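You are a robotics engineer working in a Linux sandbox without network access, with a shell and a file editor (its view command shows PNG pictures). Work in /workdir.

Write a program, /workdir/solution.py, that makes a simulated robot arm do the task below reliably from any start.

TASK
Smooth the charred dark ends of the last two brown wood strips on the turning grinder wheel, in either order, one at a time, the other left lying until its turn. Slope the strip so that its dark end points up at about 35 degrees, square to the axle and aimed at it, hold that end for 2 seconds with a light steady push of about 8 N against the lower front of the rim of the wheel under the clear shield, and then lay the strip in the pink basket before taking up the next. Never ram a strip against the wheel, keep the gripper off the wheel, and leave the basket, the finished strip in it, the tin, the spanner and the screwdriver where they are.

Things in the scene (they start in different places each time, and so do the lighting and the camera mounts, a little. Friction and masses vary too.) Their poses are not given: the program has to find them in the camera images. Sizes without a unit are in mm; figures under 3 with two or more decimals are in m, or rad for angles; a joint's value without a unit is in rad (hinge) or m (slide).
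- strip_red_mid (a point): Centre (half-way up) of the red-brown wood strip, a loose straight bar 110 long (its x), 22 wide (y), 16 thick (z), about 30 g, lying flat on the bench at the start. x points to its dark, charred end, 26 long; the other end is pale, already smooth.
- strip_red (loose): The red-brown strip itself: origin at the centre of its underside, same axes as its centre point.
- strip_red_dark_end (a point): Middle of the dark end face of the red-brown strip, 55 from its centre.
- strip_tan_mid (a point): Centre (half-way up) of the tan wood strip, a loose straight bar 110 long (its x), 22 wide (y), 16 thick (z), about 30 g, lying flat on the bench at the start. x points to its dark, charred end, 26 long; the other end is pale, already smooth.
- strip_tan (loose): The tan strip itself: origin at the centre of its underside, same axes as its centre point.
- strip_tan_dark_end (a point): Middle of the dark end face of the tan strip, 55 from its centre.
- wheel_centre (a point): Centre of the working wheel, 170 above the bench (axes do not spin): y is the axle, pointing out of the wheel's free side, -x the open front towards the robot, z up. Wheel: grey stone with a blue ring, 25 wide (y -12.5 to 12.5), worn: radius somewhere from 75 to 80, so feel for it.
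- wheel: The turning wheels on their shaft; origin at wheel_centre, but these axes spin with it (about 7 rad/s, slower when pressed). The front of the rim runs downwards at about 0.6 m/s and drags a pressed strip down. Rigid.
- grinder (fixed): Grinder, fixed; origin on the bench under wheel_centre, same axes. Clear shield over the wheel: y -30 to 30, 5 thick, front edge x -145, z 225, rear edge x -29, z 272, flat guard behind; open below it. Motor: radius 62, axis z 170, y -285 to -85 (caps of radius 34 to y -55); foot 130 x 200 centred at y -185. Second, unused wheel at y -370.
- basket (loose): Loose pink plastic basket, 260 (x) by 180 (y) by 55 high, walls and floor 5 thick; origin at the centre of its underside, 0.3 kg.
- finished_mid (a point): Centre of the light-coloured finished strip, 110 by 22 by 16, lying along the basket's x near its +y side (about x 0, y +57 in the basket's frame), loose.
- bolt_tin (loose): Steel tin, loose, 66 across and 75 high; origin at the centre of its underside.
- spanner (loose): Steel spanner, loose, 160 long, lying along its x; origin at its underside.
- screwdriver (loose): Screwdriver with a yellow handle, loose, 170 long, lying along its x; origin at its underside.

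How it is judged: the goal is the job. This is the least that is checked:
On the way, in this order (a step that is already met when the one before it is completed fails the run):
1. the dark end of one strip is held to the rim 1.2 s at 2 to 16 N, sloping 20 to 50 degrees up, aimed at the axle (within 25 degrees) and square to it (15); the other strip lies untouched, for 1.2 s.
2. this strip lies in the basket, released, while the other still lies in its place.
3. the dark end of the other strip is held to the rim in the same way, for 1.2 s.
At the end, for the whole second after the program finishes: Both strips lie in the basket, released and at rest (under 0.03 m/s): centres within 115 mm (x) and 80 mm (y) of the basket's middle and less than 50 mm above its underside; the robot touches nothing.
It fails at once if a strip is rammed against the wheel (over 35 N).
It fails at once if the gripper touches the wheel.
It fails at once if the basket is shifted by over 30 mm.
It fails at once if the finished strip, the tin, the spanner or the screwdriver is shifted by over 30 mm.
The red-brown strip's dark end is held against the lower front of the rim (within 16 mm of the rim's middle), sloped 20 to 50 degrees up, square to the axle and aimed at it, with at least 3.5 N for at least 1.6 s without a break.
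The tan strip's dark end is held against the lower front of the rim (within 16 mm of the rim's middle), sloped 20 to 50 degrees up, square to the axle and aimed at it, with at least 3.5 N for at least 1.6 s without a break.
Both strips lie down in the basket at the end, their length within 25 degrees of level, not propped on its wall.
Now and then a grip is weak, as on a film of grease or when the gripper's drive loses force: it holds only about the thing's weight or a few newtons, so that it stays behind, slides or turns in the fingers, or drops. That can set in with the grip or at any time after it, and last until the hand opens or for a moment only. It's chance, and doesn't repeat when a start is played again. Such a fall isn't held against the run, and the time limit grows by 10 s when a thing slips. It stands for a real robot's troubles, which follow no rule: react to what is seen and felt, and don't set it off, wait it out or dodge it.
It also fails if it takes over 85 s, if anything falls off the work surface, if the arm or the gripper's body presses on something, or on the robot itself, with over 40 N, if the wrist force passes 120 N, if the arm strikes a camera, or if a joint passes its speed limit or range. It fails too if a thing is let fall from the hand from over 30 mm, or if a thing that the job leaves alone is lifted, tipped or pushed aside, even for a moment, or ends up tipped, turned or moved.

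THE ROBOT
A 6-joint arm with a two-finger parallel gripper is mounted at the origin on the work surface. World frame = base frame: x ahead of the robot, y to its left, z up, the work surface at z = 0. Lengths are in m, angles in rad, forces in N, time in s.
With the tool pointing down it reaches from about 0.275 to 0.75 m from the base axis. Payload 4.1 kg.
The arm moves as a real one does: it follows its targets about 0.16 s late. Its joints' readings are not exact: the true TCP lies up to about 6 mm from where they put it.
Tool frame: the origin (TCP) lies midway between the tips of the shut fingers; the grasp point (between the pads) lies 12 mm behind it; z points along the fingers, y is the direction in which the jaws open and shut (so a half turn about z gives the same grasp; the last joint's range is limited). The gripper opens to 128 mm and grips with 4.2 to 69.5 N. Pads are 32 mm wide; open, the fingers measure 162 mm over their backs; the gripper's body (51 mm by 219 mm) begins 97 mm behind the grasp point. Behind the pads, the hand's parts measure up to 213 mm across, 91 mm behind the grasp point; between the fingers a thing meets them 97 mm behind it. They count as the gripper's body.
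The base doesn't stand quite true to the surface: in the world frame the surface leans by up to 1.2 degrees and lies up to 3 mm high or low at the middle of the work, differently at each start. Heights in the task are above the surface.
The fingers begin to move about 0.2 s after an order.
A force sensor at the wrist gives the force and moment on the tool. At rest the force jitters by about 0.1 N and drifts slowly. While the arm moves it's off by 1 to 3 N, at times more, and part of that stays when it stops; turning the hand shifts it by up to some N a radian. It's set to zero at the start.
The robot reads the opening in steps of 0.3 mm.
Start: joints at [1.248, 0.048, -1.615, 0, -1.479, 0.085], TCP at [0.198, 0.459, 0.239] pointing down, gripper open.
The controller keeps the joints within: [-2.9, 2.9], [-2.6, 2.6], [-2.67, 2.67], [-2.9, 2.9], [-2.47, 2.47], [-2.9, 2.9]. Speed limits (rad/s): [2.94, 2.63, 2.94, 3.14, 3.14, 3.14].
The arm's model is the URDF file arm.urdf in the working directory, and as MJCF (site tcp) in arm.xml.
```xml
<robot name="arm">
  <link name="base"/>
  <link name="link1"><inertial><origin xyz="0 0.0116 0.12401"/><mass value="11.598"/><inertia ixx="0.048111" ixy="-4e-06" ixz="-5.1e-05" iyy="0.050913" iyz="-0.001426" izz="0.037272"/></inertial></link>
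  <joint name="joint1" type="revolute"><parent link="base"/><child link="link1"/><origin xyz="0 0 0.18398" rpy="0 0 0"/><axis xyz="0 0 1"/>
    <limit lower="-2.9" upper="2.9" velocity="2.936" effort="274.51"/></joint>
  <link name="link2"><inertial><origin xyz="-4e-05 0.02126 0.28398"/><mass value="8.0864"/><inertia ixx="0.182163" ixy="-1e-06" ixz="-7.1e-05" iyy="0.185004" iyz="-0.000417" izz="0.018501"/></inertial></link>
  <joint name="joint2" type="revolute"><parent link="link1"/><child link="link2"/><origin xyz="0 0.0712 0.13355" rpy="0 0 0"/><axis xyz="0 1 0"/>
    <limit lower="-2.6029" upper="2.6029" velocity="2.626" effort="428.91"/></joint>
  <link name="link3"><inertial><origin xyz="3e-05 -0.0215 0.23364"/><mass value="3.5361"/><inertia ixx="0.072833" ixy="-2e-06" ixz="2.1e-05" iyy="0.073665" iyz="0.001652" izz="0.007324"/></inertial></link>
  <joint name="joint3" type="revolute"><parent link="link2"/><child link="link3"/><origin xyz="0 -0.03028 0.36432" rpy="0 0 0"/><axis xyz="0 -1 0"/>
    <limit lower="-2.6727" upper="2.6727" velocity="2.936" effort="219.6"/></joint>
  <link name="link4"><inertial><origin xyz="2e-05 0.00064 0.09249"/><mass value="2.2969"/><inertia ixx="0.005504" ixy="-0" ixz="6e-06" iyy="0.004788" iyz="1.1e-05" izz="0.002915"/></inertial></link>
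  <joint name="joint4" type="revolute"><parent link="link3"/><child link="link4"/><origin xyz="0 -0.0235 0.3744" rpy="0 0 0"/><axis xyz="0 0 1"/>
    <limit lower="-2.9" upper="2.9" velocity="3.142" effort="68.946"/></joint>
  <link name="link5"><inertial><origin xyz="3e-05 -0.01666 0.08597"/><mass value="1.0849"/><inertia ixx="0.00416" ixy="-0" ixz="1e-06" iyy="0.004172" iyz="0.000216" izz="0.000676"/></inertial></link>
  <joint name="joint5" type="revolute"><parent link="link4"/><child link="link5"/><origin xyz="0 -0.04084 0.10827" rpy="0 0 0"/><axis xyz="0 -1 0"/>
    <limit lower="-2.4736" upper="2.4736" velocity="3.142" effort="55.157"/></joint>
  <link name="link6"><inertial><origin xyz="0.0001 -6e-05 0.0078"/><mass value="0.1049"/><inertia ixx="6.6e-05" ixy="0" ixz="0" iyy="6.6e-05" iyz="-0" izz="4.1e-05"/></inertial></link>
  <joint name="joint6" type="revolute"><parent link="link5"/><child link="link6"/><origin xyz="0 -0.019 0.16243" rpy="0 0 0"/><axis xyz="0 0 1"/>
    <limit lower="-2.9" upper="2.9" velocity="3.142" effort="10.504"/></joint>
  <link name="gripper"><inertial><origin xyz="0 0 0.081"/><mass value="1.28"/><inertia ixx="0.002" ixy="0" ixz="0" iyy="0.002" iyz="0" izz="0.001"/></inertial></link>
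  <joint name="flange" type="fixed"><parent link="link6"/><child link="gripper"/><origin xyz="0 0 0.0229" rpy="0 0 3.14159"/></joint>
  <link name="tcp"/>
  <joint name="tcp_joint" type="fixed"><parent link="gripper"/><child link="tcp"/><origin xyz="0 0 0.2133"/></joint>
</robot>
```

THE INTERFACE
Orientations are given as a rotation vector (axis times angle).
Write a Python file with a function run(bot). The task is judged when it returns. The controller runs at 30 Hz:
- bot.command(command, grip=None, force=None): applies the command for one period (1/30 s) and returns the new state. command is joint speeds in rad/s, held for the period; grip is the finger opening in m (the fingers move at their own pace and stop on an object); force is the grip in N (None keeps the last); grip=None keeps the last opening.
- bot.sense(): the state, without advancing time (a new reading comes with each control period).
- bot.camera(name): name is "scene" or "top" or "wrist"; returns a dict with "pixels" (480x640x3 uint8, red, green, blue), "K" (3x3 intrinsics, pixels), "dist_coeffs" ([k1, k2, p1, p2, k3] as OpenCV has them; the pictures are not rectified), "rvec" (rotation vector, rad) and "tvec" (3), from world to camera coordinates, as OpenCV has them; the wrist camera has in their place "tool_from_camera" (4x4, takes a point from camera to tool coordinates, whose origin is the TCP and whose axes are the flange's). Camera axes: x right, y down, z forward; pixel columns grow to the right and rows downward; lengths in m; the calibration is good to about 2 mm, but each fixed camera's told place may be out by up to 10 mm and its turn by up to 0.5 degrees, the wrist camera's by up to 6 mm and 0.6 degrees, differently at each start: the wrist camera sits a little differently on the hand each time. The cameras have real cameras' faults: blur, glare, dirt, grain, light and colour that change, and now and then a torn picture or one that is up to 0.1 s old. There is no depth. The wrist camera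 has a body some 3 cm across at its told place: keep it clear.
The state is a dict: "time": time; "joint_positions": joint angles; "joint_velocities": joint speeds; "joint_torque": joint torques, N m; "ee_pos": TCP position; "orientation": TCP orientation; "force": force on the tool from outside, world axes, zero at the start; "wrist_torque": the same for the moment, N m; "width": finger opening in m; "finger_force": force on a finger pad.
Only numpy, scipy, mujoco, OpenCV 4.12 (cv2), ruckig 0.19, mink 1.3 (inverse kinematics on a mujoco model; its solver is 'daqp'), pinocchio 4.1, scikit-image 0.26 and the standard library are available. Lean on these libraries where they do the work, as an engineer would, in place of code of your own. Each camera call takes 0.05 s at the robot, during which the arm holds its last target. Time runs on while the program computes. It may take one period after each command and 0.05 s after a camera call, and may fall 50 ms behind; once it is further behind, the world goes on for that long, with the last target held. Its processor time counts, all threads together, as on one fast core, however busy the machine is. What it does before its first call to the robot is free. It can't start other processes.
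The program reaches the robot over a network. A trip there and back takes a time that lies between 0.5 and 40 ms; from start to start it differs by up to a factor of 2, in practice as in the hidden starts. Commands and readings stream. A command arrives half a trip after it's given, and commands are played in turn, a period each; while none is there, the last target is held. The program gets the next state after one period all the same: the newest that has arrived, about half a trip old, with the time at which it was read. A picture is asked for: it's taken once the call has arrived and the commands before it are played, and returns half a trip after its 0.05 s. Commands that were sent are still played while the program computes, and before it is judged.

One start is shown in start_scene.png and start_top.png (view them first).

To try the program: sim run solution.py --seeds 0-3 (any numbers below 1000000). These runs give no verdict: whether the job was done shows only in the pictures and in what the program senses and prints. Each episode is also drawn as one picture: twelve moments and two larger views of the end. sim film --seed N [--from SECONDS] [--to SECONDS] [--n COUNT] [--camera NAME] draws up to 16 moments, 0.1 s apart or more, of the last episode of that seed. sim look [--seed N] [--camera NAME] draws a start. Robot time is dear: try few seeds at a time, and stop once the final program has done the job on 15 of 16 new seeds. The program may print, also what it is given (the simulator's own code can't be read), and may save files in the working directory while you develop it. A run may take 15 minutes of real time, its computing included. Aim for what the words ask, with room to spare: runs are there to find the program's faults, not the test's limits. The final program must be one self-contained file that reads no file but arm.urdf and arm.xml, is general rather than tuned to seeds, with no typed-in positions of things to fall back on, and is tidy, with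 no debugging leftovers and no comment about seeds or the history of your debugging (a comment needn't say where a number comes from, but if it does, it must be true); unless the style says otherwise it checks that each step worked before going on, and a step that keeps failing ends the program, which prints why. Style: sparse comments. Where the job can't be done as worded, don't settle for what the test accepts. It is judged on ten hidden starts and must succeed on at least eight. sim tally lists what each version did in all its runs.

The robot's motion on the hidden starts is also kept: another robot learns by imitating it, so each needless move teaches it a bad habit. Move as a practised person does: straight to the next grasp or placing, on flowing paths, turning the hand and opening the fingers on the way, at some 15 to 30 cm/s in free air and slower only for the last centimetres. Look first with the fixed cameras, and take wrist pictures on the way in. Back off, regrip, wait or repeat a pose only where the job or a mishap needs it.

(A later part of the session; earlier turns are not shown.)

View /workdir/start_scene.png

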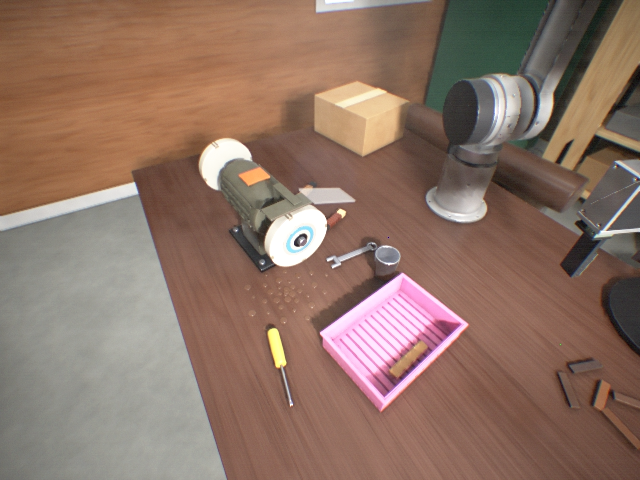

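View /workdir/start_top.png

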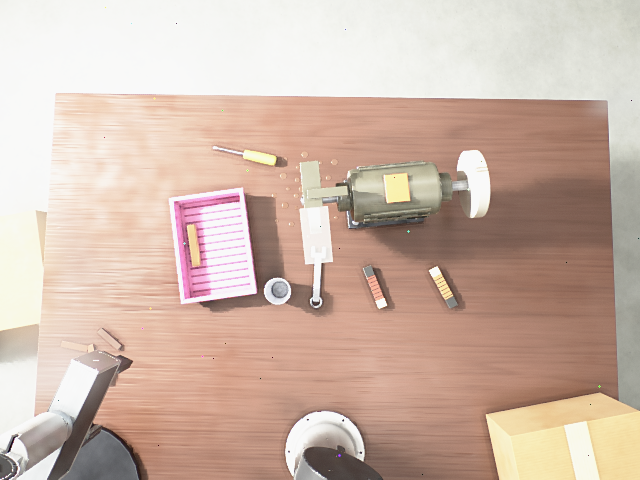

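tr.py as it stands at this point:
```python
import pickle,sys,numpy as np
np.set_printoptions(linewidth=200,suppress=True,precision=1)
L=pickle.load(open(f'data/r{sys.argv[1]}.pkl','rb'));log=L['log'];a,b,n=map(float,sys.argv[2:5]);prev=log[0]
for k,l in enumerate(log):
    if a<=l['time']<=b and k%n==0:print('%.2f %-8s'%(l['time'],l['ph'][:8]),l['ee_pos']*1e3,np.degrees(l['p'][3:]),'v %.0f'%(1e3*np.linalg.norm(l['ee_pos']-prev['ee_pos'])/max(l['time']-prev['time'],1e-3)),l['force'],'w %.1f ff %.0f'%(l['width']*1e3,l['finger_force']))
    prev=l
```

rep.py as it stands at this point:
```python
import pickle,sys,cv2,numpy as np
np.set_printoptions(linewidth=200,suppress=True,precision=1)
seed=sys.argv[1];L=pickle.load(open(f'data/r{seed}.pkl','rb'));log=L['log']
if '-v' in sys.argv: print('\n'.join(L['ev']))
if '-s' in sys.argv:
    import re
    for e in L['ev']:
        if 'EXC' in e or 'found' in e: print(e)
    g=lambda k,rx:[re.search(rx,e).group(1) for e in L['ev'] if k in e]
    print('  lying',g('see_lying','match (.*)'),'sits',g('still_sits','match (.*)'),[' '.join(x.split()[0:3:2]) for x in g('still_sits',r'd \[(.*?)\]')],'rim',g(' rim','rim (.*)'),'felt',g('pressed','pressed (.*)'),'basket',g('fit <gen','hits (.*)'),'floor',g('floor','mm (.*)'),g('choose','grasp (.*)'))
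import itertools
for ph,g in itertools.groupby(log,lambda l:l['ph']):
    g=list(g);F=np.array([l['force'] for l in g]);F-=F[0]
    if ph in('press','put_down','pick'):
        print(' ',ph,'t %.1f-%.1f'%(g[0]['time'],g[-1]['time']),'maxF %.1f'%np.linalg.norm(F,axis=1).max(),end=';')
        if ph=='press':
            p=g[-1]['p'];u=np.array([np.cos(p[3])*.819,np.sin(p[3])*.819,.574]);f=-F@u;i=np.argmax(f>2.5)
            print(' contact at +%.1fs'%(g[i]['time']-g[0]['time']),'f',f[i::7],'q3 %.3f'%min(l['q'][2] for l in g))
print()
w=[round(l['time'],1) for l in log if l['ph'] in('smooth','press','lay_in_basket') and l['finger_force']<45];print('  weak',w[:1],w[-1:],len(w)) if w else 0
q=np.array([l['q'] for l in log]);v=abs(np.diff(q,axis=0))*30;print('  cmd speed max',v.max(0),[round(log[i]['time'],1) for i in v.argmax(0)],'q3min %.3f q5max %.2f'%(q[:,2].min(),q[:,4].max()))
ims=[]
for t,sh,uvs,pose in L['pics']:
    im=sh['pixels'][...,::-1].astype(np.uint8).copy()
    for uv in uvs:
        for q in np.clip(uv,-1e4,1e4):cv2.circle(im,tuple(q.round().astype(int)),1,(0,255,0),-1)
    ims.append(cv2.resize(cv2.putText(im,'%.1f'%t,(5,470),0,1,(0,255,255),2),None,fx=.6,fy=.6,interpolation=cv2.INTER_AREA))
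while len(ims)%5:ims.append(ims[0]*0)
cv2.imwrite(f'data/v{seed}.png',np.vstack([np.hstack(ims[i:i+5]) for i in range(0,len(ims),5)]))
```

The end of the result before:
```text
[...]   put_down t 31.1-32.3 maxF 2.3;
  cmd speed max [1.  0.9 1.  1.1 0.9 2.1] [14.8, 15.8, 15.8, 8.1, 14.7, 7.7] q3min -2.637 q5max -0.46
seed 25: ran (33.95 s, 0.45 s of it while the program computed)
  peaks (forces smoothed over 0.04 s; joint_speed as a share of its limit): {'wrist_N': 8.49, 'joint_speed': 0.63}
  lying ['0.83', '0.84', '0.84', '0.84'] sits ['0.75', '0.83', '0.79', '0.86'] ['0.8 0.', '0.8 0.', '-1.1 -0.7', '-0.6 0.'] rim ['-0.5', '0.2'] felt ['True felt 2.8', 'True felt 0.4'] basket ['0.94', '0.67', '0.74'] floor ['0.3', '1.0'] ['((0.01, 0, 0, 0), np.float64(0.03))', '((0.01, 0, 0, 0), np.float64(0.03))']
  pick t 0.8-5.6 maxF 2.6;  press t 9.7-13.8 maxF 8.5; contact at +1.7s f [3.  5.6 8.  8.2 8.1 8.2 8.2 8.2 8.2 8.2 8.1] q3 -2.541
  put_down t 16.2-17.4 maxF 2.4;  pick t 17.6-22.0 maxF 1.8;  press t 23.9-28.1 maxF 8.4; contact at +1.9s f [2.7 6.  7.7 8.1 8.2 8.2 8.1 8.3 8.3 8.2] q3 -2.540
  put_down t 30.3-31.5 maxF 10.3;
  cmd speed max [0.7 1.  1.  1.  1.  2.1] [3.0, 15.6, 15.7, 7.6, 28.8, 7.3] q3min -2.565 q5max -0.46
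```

```bash
cd /workdir; sed -i "s/g(' rim','rim/g('    rim','rim/" rep.py; python rep.py 21 -v | tail -42; python tr.py 21 21.2 26.2 4; python rep.py 20 -v | sed -n 1,8p; python tr.py 20 4.3 5.3 1; python tr.py 20 25 27 3
```

View /workdir/data/v21.png

View /workdir/data/v24.png

```text
10.86 pressed True felt 2.8
11.19 lay_in_basket
13.04    bands still_sits d [-1.8  0.1 -1.4  0. ] p [0.0082 0.0001 0.0036 0.    ] match 0.87
13.04    fit <genexpr> d [-1.7  1.8 -4.9 -8.4 -0. ] p [ 0.4975  0.323   0.0028 -0.0061 -0.    ] hits 0.88
13.04    fit <genexpr> d [-2.5  7.2  3.8 -7.5 -0. ] p [ 0.4967  0.3283  0.0195 -0.0051 -0.    ] hits 0.69
13.04    fit <genexpr> d [-1.7  1.8  2.9 -8.5 -0. ] p [ 0.4975  0.323   0.0026 -0.0061 -0.    ] hits 0.87
13.04 put_down
14.40    bands put_down d [-1.4  0.3 -1.4 -0.4] p [ 0.5441  0.321   0.0153 -0.0064] match 0.85
14.40 floor err mm -0.4
14.40 pick
14.40 choose_grasp ((0.01, 0, 0, 0), np.float64(0.03))
18.08    bands see_lying d [ -1.6   1.    0.  -12.3] p [ 0.4658 -0.2804  0.0157 -2.8295] match 0.88
18.17    bands see_lying d [ -1.6   1.3   0.5 -12. ] p [ 0.4658 -0.2801  0.0161 -2.8292] match 0.88
19.30 smooth
22.08    bands still_sits d [ 0.5  0.1 -0.7  0. ] p [0.0105 0.0001 0.0043 0.    ] match 0.88
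22.08    rim 0.2
22.08 press
25.72 EXC press Slipped('the strip gives way at the rim')
26.05 EXC smooth Slipped('the strip gives way at the rim')
26.05 put_back
28.72 put_down
30.55 find_again
31.80 found Strip(pose=array([ 0.4661, -0.2801,  0.0157,  0.3114, -0.    ]), width=0.022, dropped=False, askew=False, score=np.float64(0.6932739430247747))
31.80 pick
31.80 choose_grasp ((0.01, 0, 0, 0), np.float64(0.03))
32.01    bands see_lying d [ 1.1  0.3  3.3 -0.3] p [ 0.4672 -0.2799  0.0189  0.3111] match 0.88
32.10    bands see_lying d [ 1.2  0.2  3.3 -0.6] p [ 0.4673 -0.28    0.0189  0.3107] match 0.88
33.27 smooth
35.32    bands still_sits d [-0.1  0.  -0.4  0. ] p [0.0099 0.     0.0046 0.    ] match 0.90
35.32    rim 0.2
35.32 press
39.05 pressed True felt 3.2
39.38 lay_in_basket
41.10    bands still_sits d [-0.3  0.1 -0.7  0. ] p [0.0097 0.0001 0.0043 0.    ] match 0.91
41.10 put_down
42.42    bands put_down d [-0.8  0.4  0.4  4.7] p [ 0.4485  0.2927  0.0171 -0.0014] match 0.88
42.42 floor err mm 1.4
  pick t 0.8-5.0 maxF 2.8;  press t 6.9-10.9 maxF 8.2; contact at +1.7s f [2.9 6.  7.8 7.9 7.9 8.  8.  8.1 8.  8.1] q3 -2.564
  put_down t 13.1-14.3 maxF 11.4;  pick t 14.5-19.3 maxF 3.5;  press t 22.1-25.7 maxF 4.8; contact at +1.1s f [3.  3.2 3.9 4.  3.6 3.3 3.3 3.3 3.1 3.2 3.1] q3 -2.564
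  put_down t 28.8-30.6 maxF 2.7;  pick t 32.1-33.3 maxF 1.3;  press t 35.4-39.0 maxF 7.9; contact at +1.5s f [2.8 6.5 7.3 7.5 7.6 7.7 7.9 7.8 7.7 7.7] q3 -2.565
  put_down t 41.1-42.3 maxF 10.9;
  cmd speed max [0.9 1.1 0.9 1.1 1.1 1.8] [34.7, 5.5, 12.5, 34.9, 39.7, 34.8] q3min -2.587 q5max -0.37
21.23 smooth   [406.3 -69.6  81. ] [-26.4  22.6] v 179 [ 0.7 -1.4  1.2] w 21.8 ff 60
21.37 smooth   [413.1 -46.2  80.1] [-16.7  25.2] v 185 [-0.1 -2.2  1.2] w 21.8 ff 60
21.50 smooth   [422.8 -23.   79.2] [-8. 28.] v 189 [-0.4 -2.2 -0.1] w 21.8 ff 60
21.63 smooth   [436.4  -0.   78.1] [-1.4 31.1] v 206 [-0.8 -1.7  0.8] w 21.8 ff 60
21.77 smooth   [456.1  20.3  77.3] [ 1.  33.5] v 214 [ 0.7 -0.4  0.5] w 21.8 ff 60
21.90 smooth   [477.1  31.7  73.6] [ 1.3 34.7] v 158 [2.4 0.2 0.5] w 21.8 ff 60
22.12 press    [495.3  35.2  64.9] [ 1.4 35. ] v 70 [ 1.4 -1.5  0.4] w 21.8 ff 60
22.25 press    [499.7  36.1  66.6] [ 1.4 35. ] v 46 [ 0.2 -1.2 -0.3] w 21.8 ff 60
22.38 press    [507.5  37.5  73.9] [ 1.4 35. ] v 92 [ 0.6 -1.2  0.5] w 21.8 ff 60
22.52 press    [516.   37.9  79.5] [ 1.4 35. ] v 66 [ 1.  -1.5  1. ] w 21.8 ff 60
22.65 press    [522.4  37.7  82.3] [ 1.4 35. ] v 50 [ 1.2 -1.3  0.5] w 21.8 ff 60
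22.78 press    [528.2  37.7  85.9] [ 1.4 35. ] v 47 [ 1.3 -0.9  0.8] w 21.8 ff 60
22.92 press    [530.3  37.7  87.5] [ 1.4 35. ] v 4 [ 0.9 -1.2  0.5] w 21.8 ff 60
23.05 press    [530.2  37.7  87.6] [ 1.4 35. ] v 5 [ 0.7 -1.3  0.3] w 21.8 ff 60
23.18 press    [531.5  37.8  88.8] [ 1.4 35. ] v 14 [ 0.8 -1.1  0.7] w 21.8 ff 60
23.32 press    [531.8  37.6  88.7] [ 1.4 35. ] v 4 [ 0.2 -0.1 -1.2] w 21.8 ff 60
23.45 press    [532.2  37.6  88.7] [ 1.4 35. ] v 3 [-0.8  0.2 -2.1] w 21.8 ff 60
23.58 press    [532.4  37.6  88.8] [ 1.4 35. ] v 1 [-1.2  0.3 -1.7] w 21.8 ff 60
23.72 press    [532.6  37.6  89.1] [ 1.4 35. ] v 4 [-1.6  0.6 -2.2] w 21.8 ff 60
23.85 press    [533.   37.7  89.5] [ 1.4 35. ] v 4 [-1.9  0.8 -2.1] w 21.8 ff 60
23.98 press    [533.3  37.7  89.9] [ 1.4 35. ] v 3 [-1.9  0.5 -1.9] w 21.8 ff 60
24.12 press    [533.6  37.8  90.1] [ 1.4 35. ] v 4 [-1.6  0.4 -1.9] w 21.8 ff 60
24.25 press    [533.7  37.8  90.2] [ 1.4 35. ] v 1 [-1.3  0.3 -1.7] w 21.8 ff 60
24.38 press    [533.9  37.9  90.3] [ 1.4 35. ] v 0 [-1.3  0.3 -1.7] w 21.8 ff 60
24.52 press    [534.1  37.9  90.4] [ 1.4 35. ] v 1 [-1.3  0.3 -1.6] w 21.8 ff 60
24.65 press    [534.2  37.9  90.4] [ 1.4 35. ] v 1 [-1.3  0.2 -1.6] w 21.8 ff 60
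24.78 press    [534.3  37.9  90.5] [ 1.4 35. ] v 1 [-1.4  0.1 -1.8] w 21.8 ff 60
24.92 press    [534.5  37.9  90.6] [ 1.4 35. ] v 1 [-1.3  0.3 -1.5] w 21.8 ff 60
25.05 press    [534.6  37.9  90.8] [ 1.4 35. ] v 2 [-1.   0.2 -1.7] w 21.8 ff 60
25.18 press    [534.7  37.9  90.8] [ 1.4 35. ] v 2 [-1.   0.1 -1.5] w 21.8 ff 60
25.32 press    [534.8  37.9  90.8] [ 1.4 35. ] v 1 [-1.3  0.1 -1.5] w 21.8 ff 60
25.45 press    [534.9  37.8  90.9] [ 1.4 35. ] v 1 [-1.2  0.1 -1.5] w 21.8 ff 60
25.58 press    [535.   37.8  91. ] [ 1.4 35. ] v 1 [-1.2  0.  -1.5] w 21.8 ff 60
25.72 press    [535.1  37.9  91.1] [ 1.4 35. ] v 2 [-1.3  0.1 -1.5] w 21.8 ff 60
25.85 smooth   [535.3  37.9  91.2] [ 1.4 35. ] v 0 [-1.2  0.1 -1.7] w 21.8 ff 60
25.98 smooth   [535.1  37.9  91. ] [ 1.4 35. ] v 6 [ 1.1 -0.9  1. ] w 21.8 ff 60
26.12 put_back [529.1  37.4  86.6] [ 1.4 34.4] v 91 [ 1.7 -1.2  1.3] w 21.8 ff 60
 0.00 survey
 0.00 pick
 0.00 choose_grasp ((0.01, 0, 0, 0), np.float64(0.03))
 3.84    bands see_lying d [  5.    7.5   3.3 -20.1] p [ 0.4322 -0.1551  0.0113  0.8638] match 0.85
 3.92    bands see_lying d [  4.6   7.8   3.2 -15.2] p [ 0.4318 -0.1548  0.0112  0.8687] match 0.84
 5.06 smooth
 6.74    bands still_sits d [-0.1 -0.   0.4  0. ] p [ 0.0099 -0.      0.0054  0.    ] match 0.86
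 6.74    rim -2.7
4.33 pick     [ 425.6 -166.8   45.3] [49.8  0. ] v 124 [1.3 0.1 0. ] w 51.9 ff 0
4.36 pick     [ 425.5 -165.7   41. ] [49.8  0. ] v 136 [1.5 0.9 0.2] w 51.9 ff 0
4.39 pick     [ 425.2 -164.6   36.4] [49.8  0. ] v 140 [1.4 0.3 0.4] w 51.9 ff 0
4.42 pick     [ 424.9 -163.7   31.8] [49.8  0. ] v 142 [ 1.6  0.7 -0.2] w 51.9 ff 0
4.46 pick     [ 424.5 -162.9   27.2] [49.8  0. ] v 139 [ 1.8  0.4 -0.2] w 51.9 ff 0
4.49 pick     [ 424.2 -162.4   22.8] [49.8  0. ] v 132 [1.9 1.  0.2] w 51.9 ff 0
4.53 pick     [ 424.  -162.1   18.8] [49.8  0. ] v 122 [2.  1.7 0.2] w 51.9 ff 0
4.56 pick     [ 423.7 -161.9   15. ] [49.8  0. ] v 113 [1.9 1.4 0.3] w 51.9 ff 0
4.59 pick     [ 423.4 -161.7   11.8] [49.8  0. ] v 97 [ 1.5  0.9 -1. ] w 51.9 ff 0
4.62 pick     [ 423.2 -161.7    9.3] [49.8  0. ] v 77 [ 1.8  0.7 -1. ] w 51.9 ff 0
4.66 pick     [ 423.  -161.6    7.4] [49.8  0. ] v 57 [ 1.3  0.1 -0.9] w 51.9 ff 0
4.69 pick     [ 423.1 -161.7    6.2] [49.8  0. ] v 35 [ 1.1  0.4 -0.8] w 51.9 ff 0
4.72 pick     [ 423.2 -161.7    5.7] [49.8  0. ] v 16 [-5.6  3.9 17.5] w 51.9 ff 9
4.76 pick     [ 423.2 -161.7    5.7] [49.8  0. ] v 1 [-5.5  3.5 13.4] w 51.9 ff 7
4.79 pick     [ 423.4 -161.8    5.8] [49.8  0. ] v 7 [-0.1  0.6 -0.4] w 51.9 ff 0
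4.83 pick     [ 424.5 -162.1    6.1] [49.8  0. ] v 34 [1.8 0.  0.4] w 51.9 ff 0
4.86 pick     [ 425.2 -162.3    6.3] [49.8  0. ] v 24 [1.7 0.1 0.1] w 51.9 ff 0
4.89 pick     [ 425.5 -162.4    6.5] [49.8  0. ] v 10 [ 1.3  0.3 -0.1] w 49.5 ff 0
4.92 pick     [ 425.6 -162.4    6.6] [49.8  0. ] v 6 [1.3 0.3 0.4] w 44.9 ff 0
4.96 pick     [ 425.7 -162.4    6.7] [49.8  0. ] v 3 [1.1 0.3 0.1] w 39.0 ff 0
4.99 pick     [ 425.7 -162.4    6.8] [49.8  0. ] v 2 [1.2 0.2 0.2] w 32.3 ff 0
5.03 pick     [ 425.7 -162.4    6.8] [49.8  0. ] v 1 [1.1 0.2 0.1] w 25.6 ff 0
5.06 pick     [ 425.8 -162.4    6.8] [49.8  0. ] v 2 [ 2.3 -0.4  0.8] w 21.8 ff 60
5.09 smooth   [ 425.7 -162.4    6.7] [49.8  0. ] v 1 [1.1 0.4 2.2] w 21.8 ff 60
5.12 smooth   [ 425.8 -162.5    6.8] [49.8  0. ] v 0 [1.1 0.4 2.6] w 21.8 ff 60
5.16 smooth   [ 425.7 -162.4    6.8] [49.8  0. ] v 1 [1.1 0.4 2.5] w 21.8 ff 60
5.19 smooth   [ 425.7 -162.4    6.8] [49.8  0. ] v 0 [0.9 0.4 2.4] w 21.8 ff 60
5.22 smooth   [ 425.8 -162.4    6.8] [49.7  0. ] v 1 [1.  0.3 2.3] w 21.8 ff 60
5.26 smooth   [ 425.8 -162.4    6.8] [49.7  0. ] v 0 [ 1.5  0.1 -0. ] w 21.8 ff 60
5.29 smooth   [ 425.5 -162.4    6.9] [49.6  0. ] v 9 [ 1.4  0.1 -0.2] w 21.8 ff 60
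25.02 lay_in_b [466.8  64.7 142.1] [15.6 19.4] v 250 [ 1.9 -2.3  1.5] w 21.8 ff 60
25.12 lay_in_b [465.1  87.  152.1] [16.5 17. ] v 243 [ 1.8 -1.1  1.5] w 21.8 ff 60
25.23 lay_in_b [464.3 110.2 159.7] [17.4 14.5] v 246 [ 2.1 -1.4  0.1] w 21.8 ff 60
25.32 lay_in_b [464.6 134.  165.5] [18.3 12.1] v 246 [ 3.4 -1.2 -0.3] w 21.8 ff 60
25.43 lay_in_b [466.  158.4 169.2] [19.1  9.6] v 248 [ 1.7 -2.3  0.9] w 21.8 ff 60
25.52 lay_in_b [468.6 182.6 170.5] [19.9  7.2] v 242 [ 3.1 -0.1  1.2] w 21.8 ff 60
25.62 lay_in_b [472.6 206.7 169. ] [20.6  4.9] v 248 [ 2.8 -0.8  0.8] w 21.8 ff 60
25.73 lay_in_b [478.  230.5 164.1] [21.1  2.8] v 250 [ 3.  -0.4  0.7] w 21.8 ff 60
25.82 lay_in_b [485.4 253.  155.3] [21.5  1.1] v 256 [ 3.3 -0.2  1. ] w 21.8 ff 60
25.93 lay_in_b [495.4 272.5 141.9] [21.7  0.3] v 258 [2.6 0.5 1.6] w 21.8 ff 60
26.02 lay_in_b [506.3 286.2 124.7] [21.7  0. ] v 234 [4.7 0.7 0.4] w 21.8 ff 60
26.12 lay_in_b [513.9 292.  108.6] [21.7  0. ] v 164 [ 3.4 -0.1 -1.6] w 21.8 ff 14
26.23 lay_in_b [518.2 293.5  98.6] [21.7  0. ] v 81 [ 3.2 -0.3 -1. ] w 22.1 ff 2
26.41 lay_in_b [521.4 293.9  97.8] [21.7  0. ] v 19 [ 3.2 -0.7 -0.3] w 21.5 ff 60
26.51 lay_in_b [522.5 294.7  99.6] [21.7  0. ] v 17 [ 3.2 -0.5 -0.3] w 21.5 ff 60
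26.61 lay_in_b [523.1 295.2 100.2] [21.7  0. ] v 8 [ 3.4 -0.4 -0.5] w 21.5 ff 60
26.71 lay_in_b [521.9 294.4 102.5] [21.7  0. ] v 40 [ 3.3 -0.6 -1.3] w 21.5 ff 60
26.81 lay_in_b [521.2 294.  110.7] [21.7  0. ] v 108 [ 2.5 -1.5 -0.5] w 21.5 ff 60
26.91 lay_in_b [525.2 296.6 118.6] [21.7  0. ] v 63 [ 3.4 -0.2  2.5] w 21.5 ff 60
```

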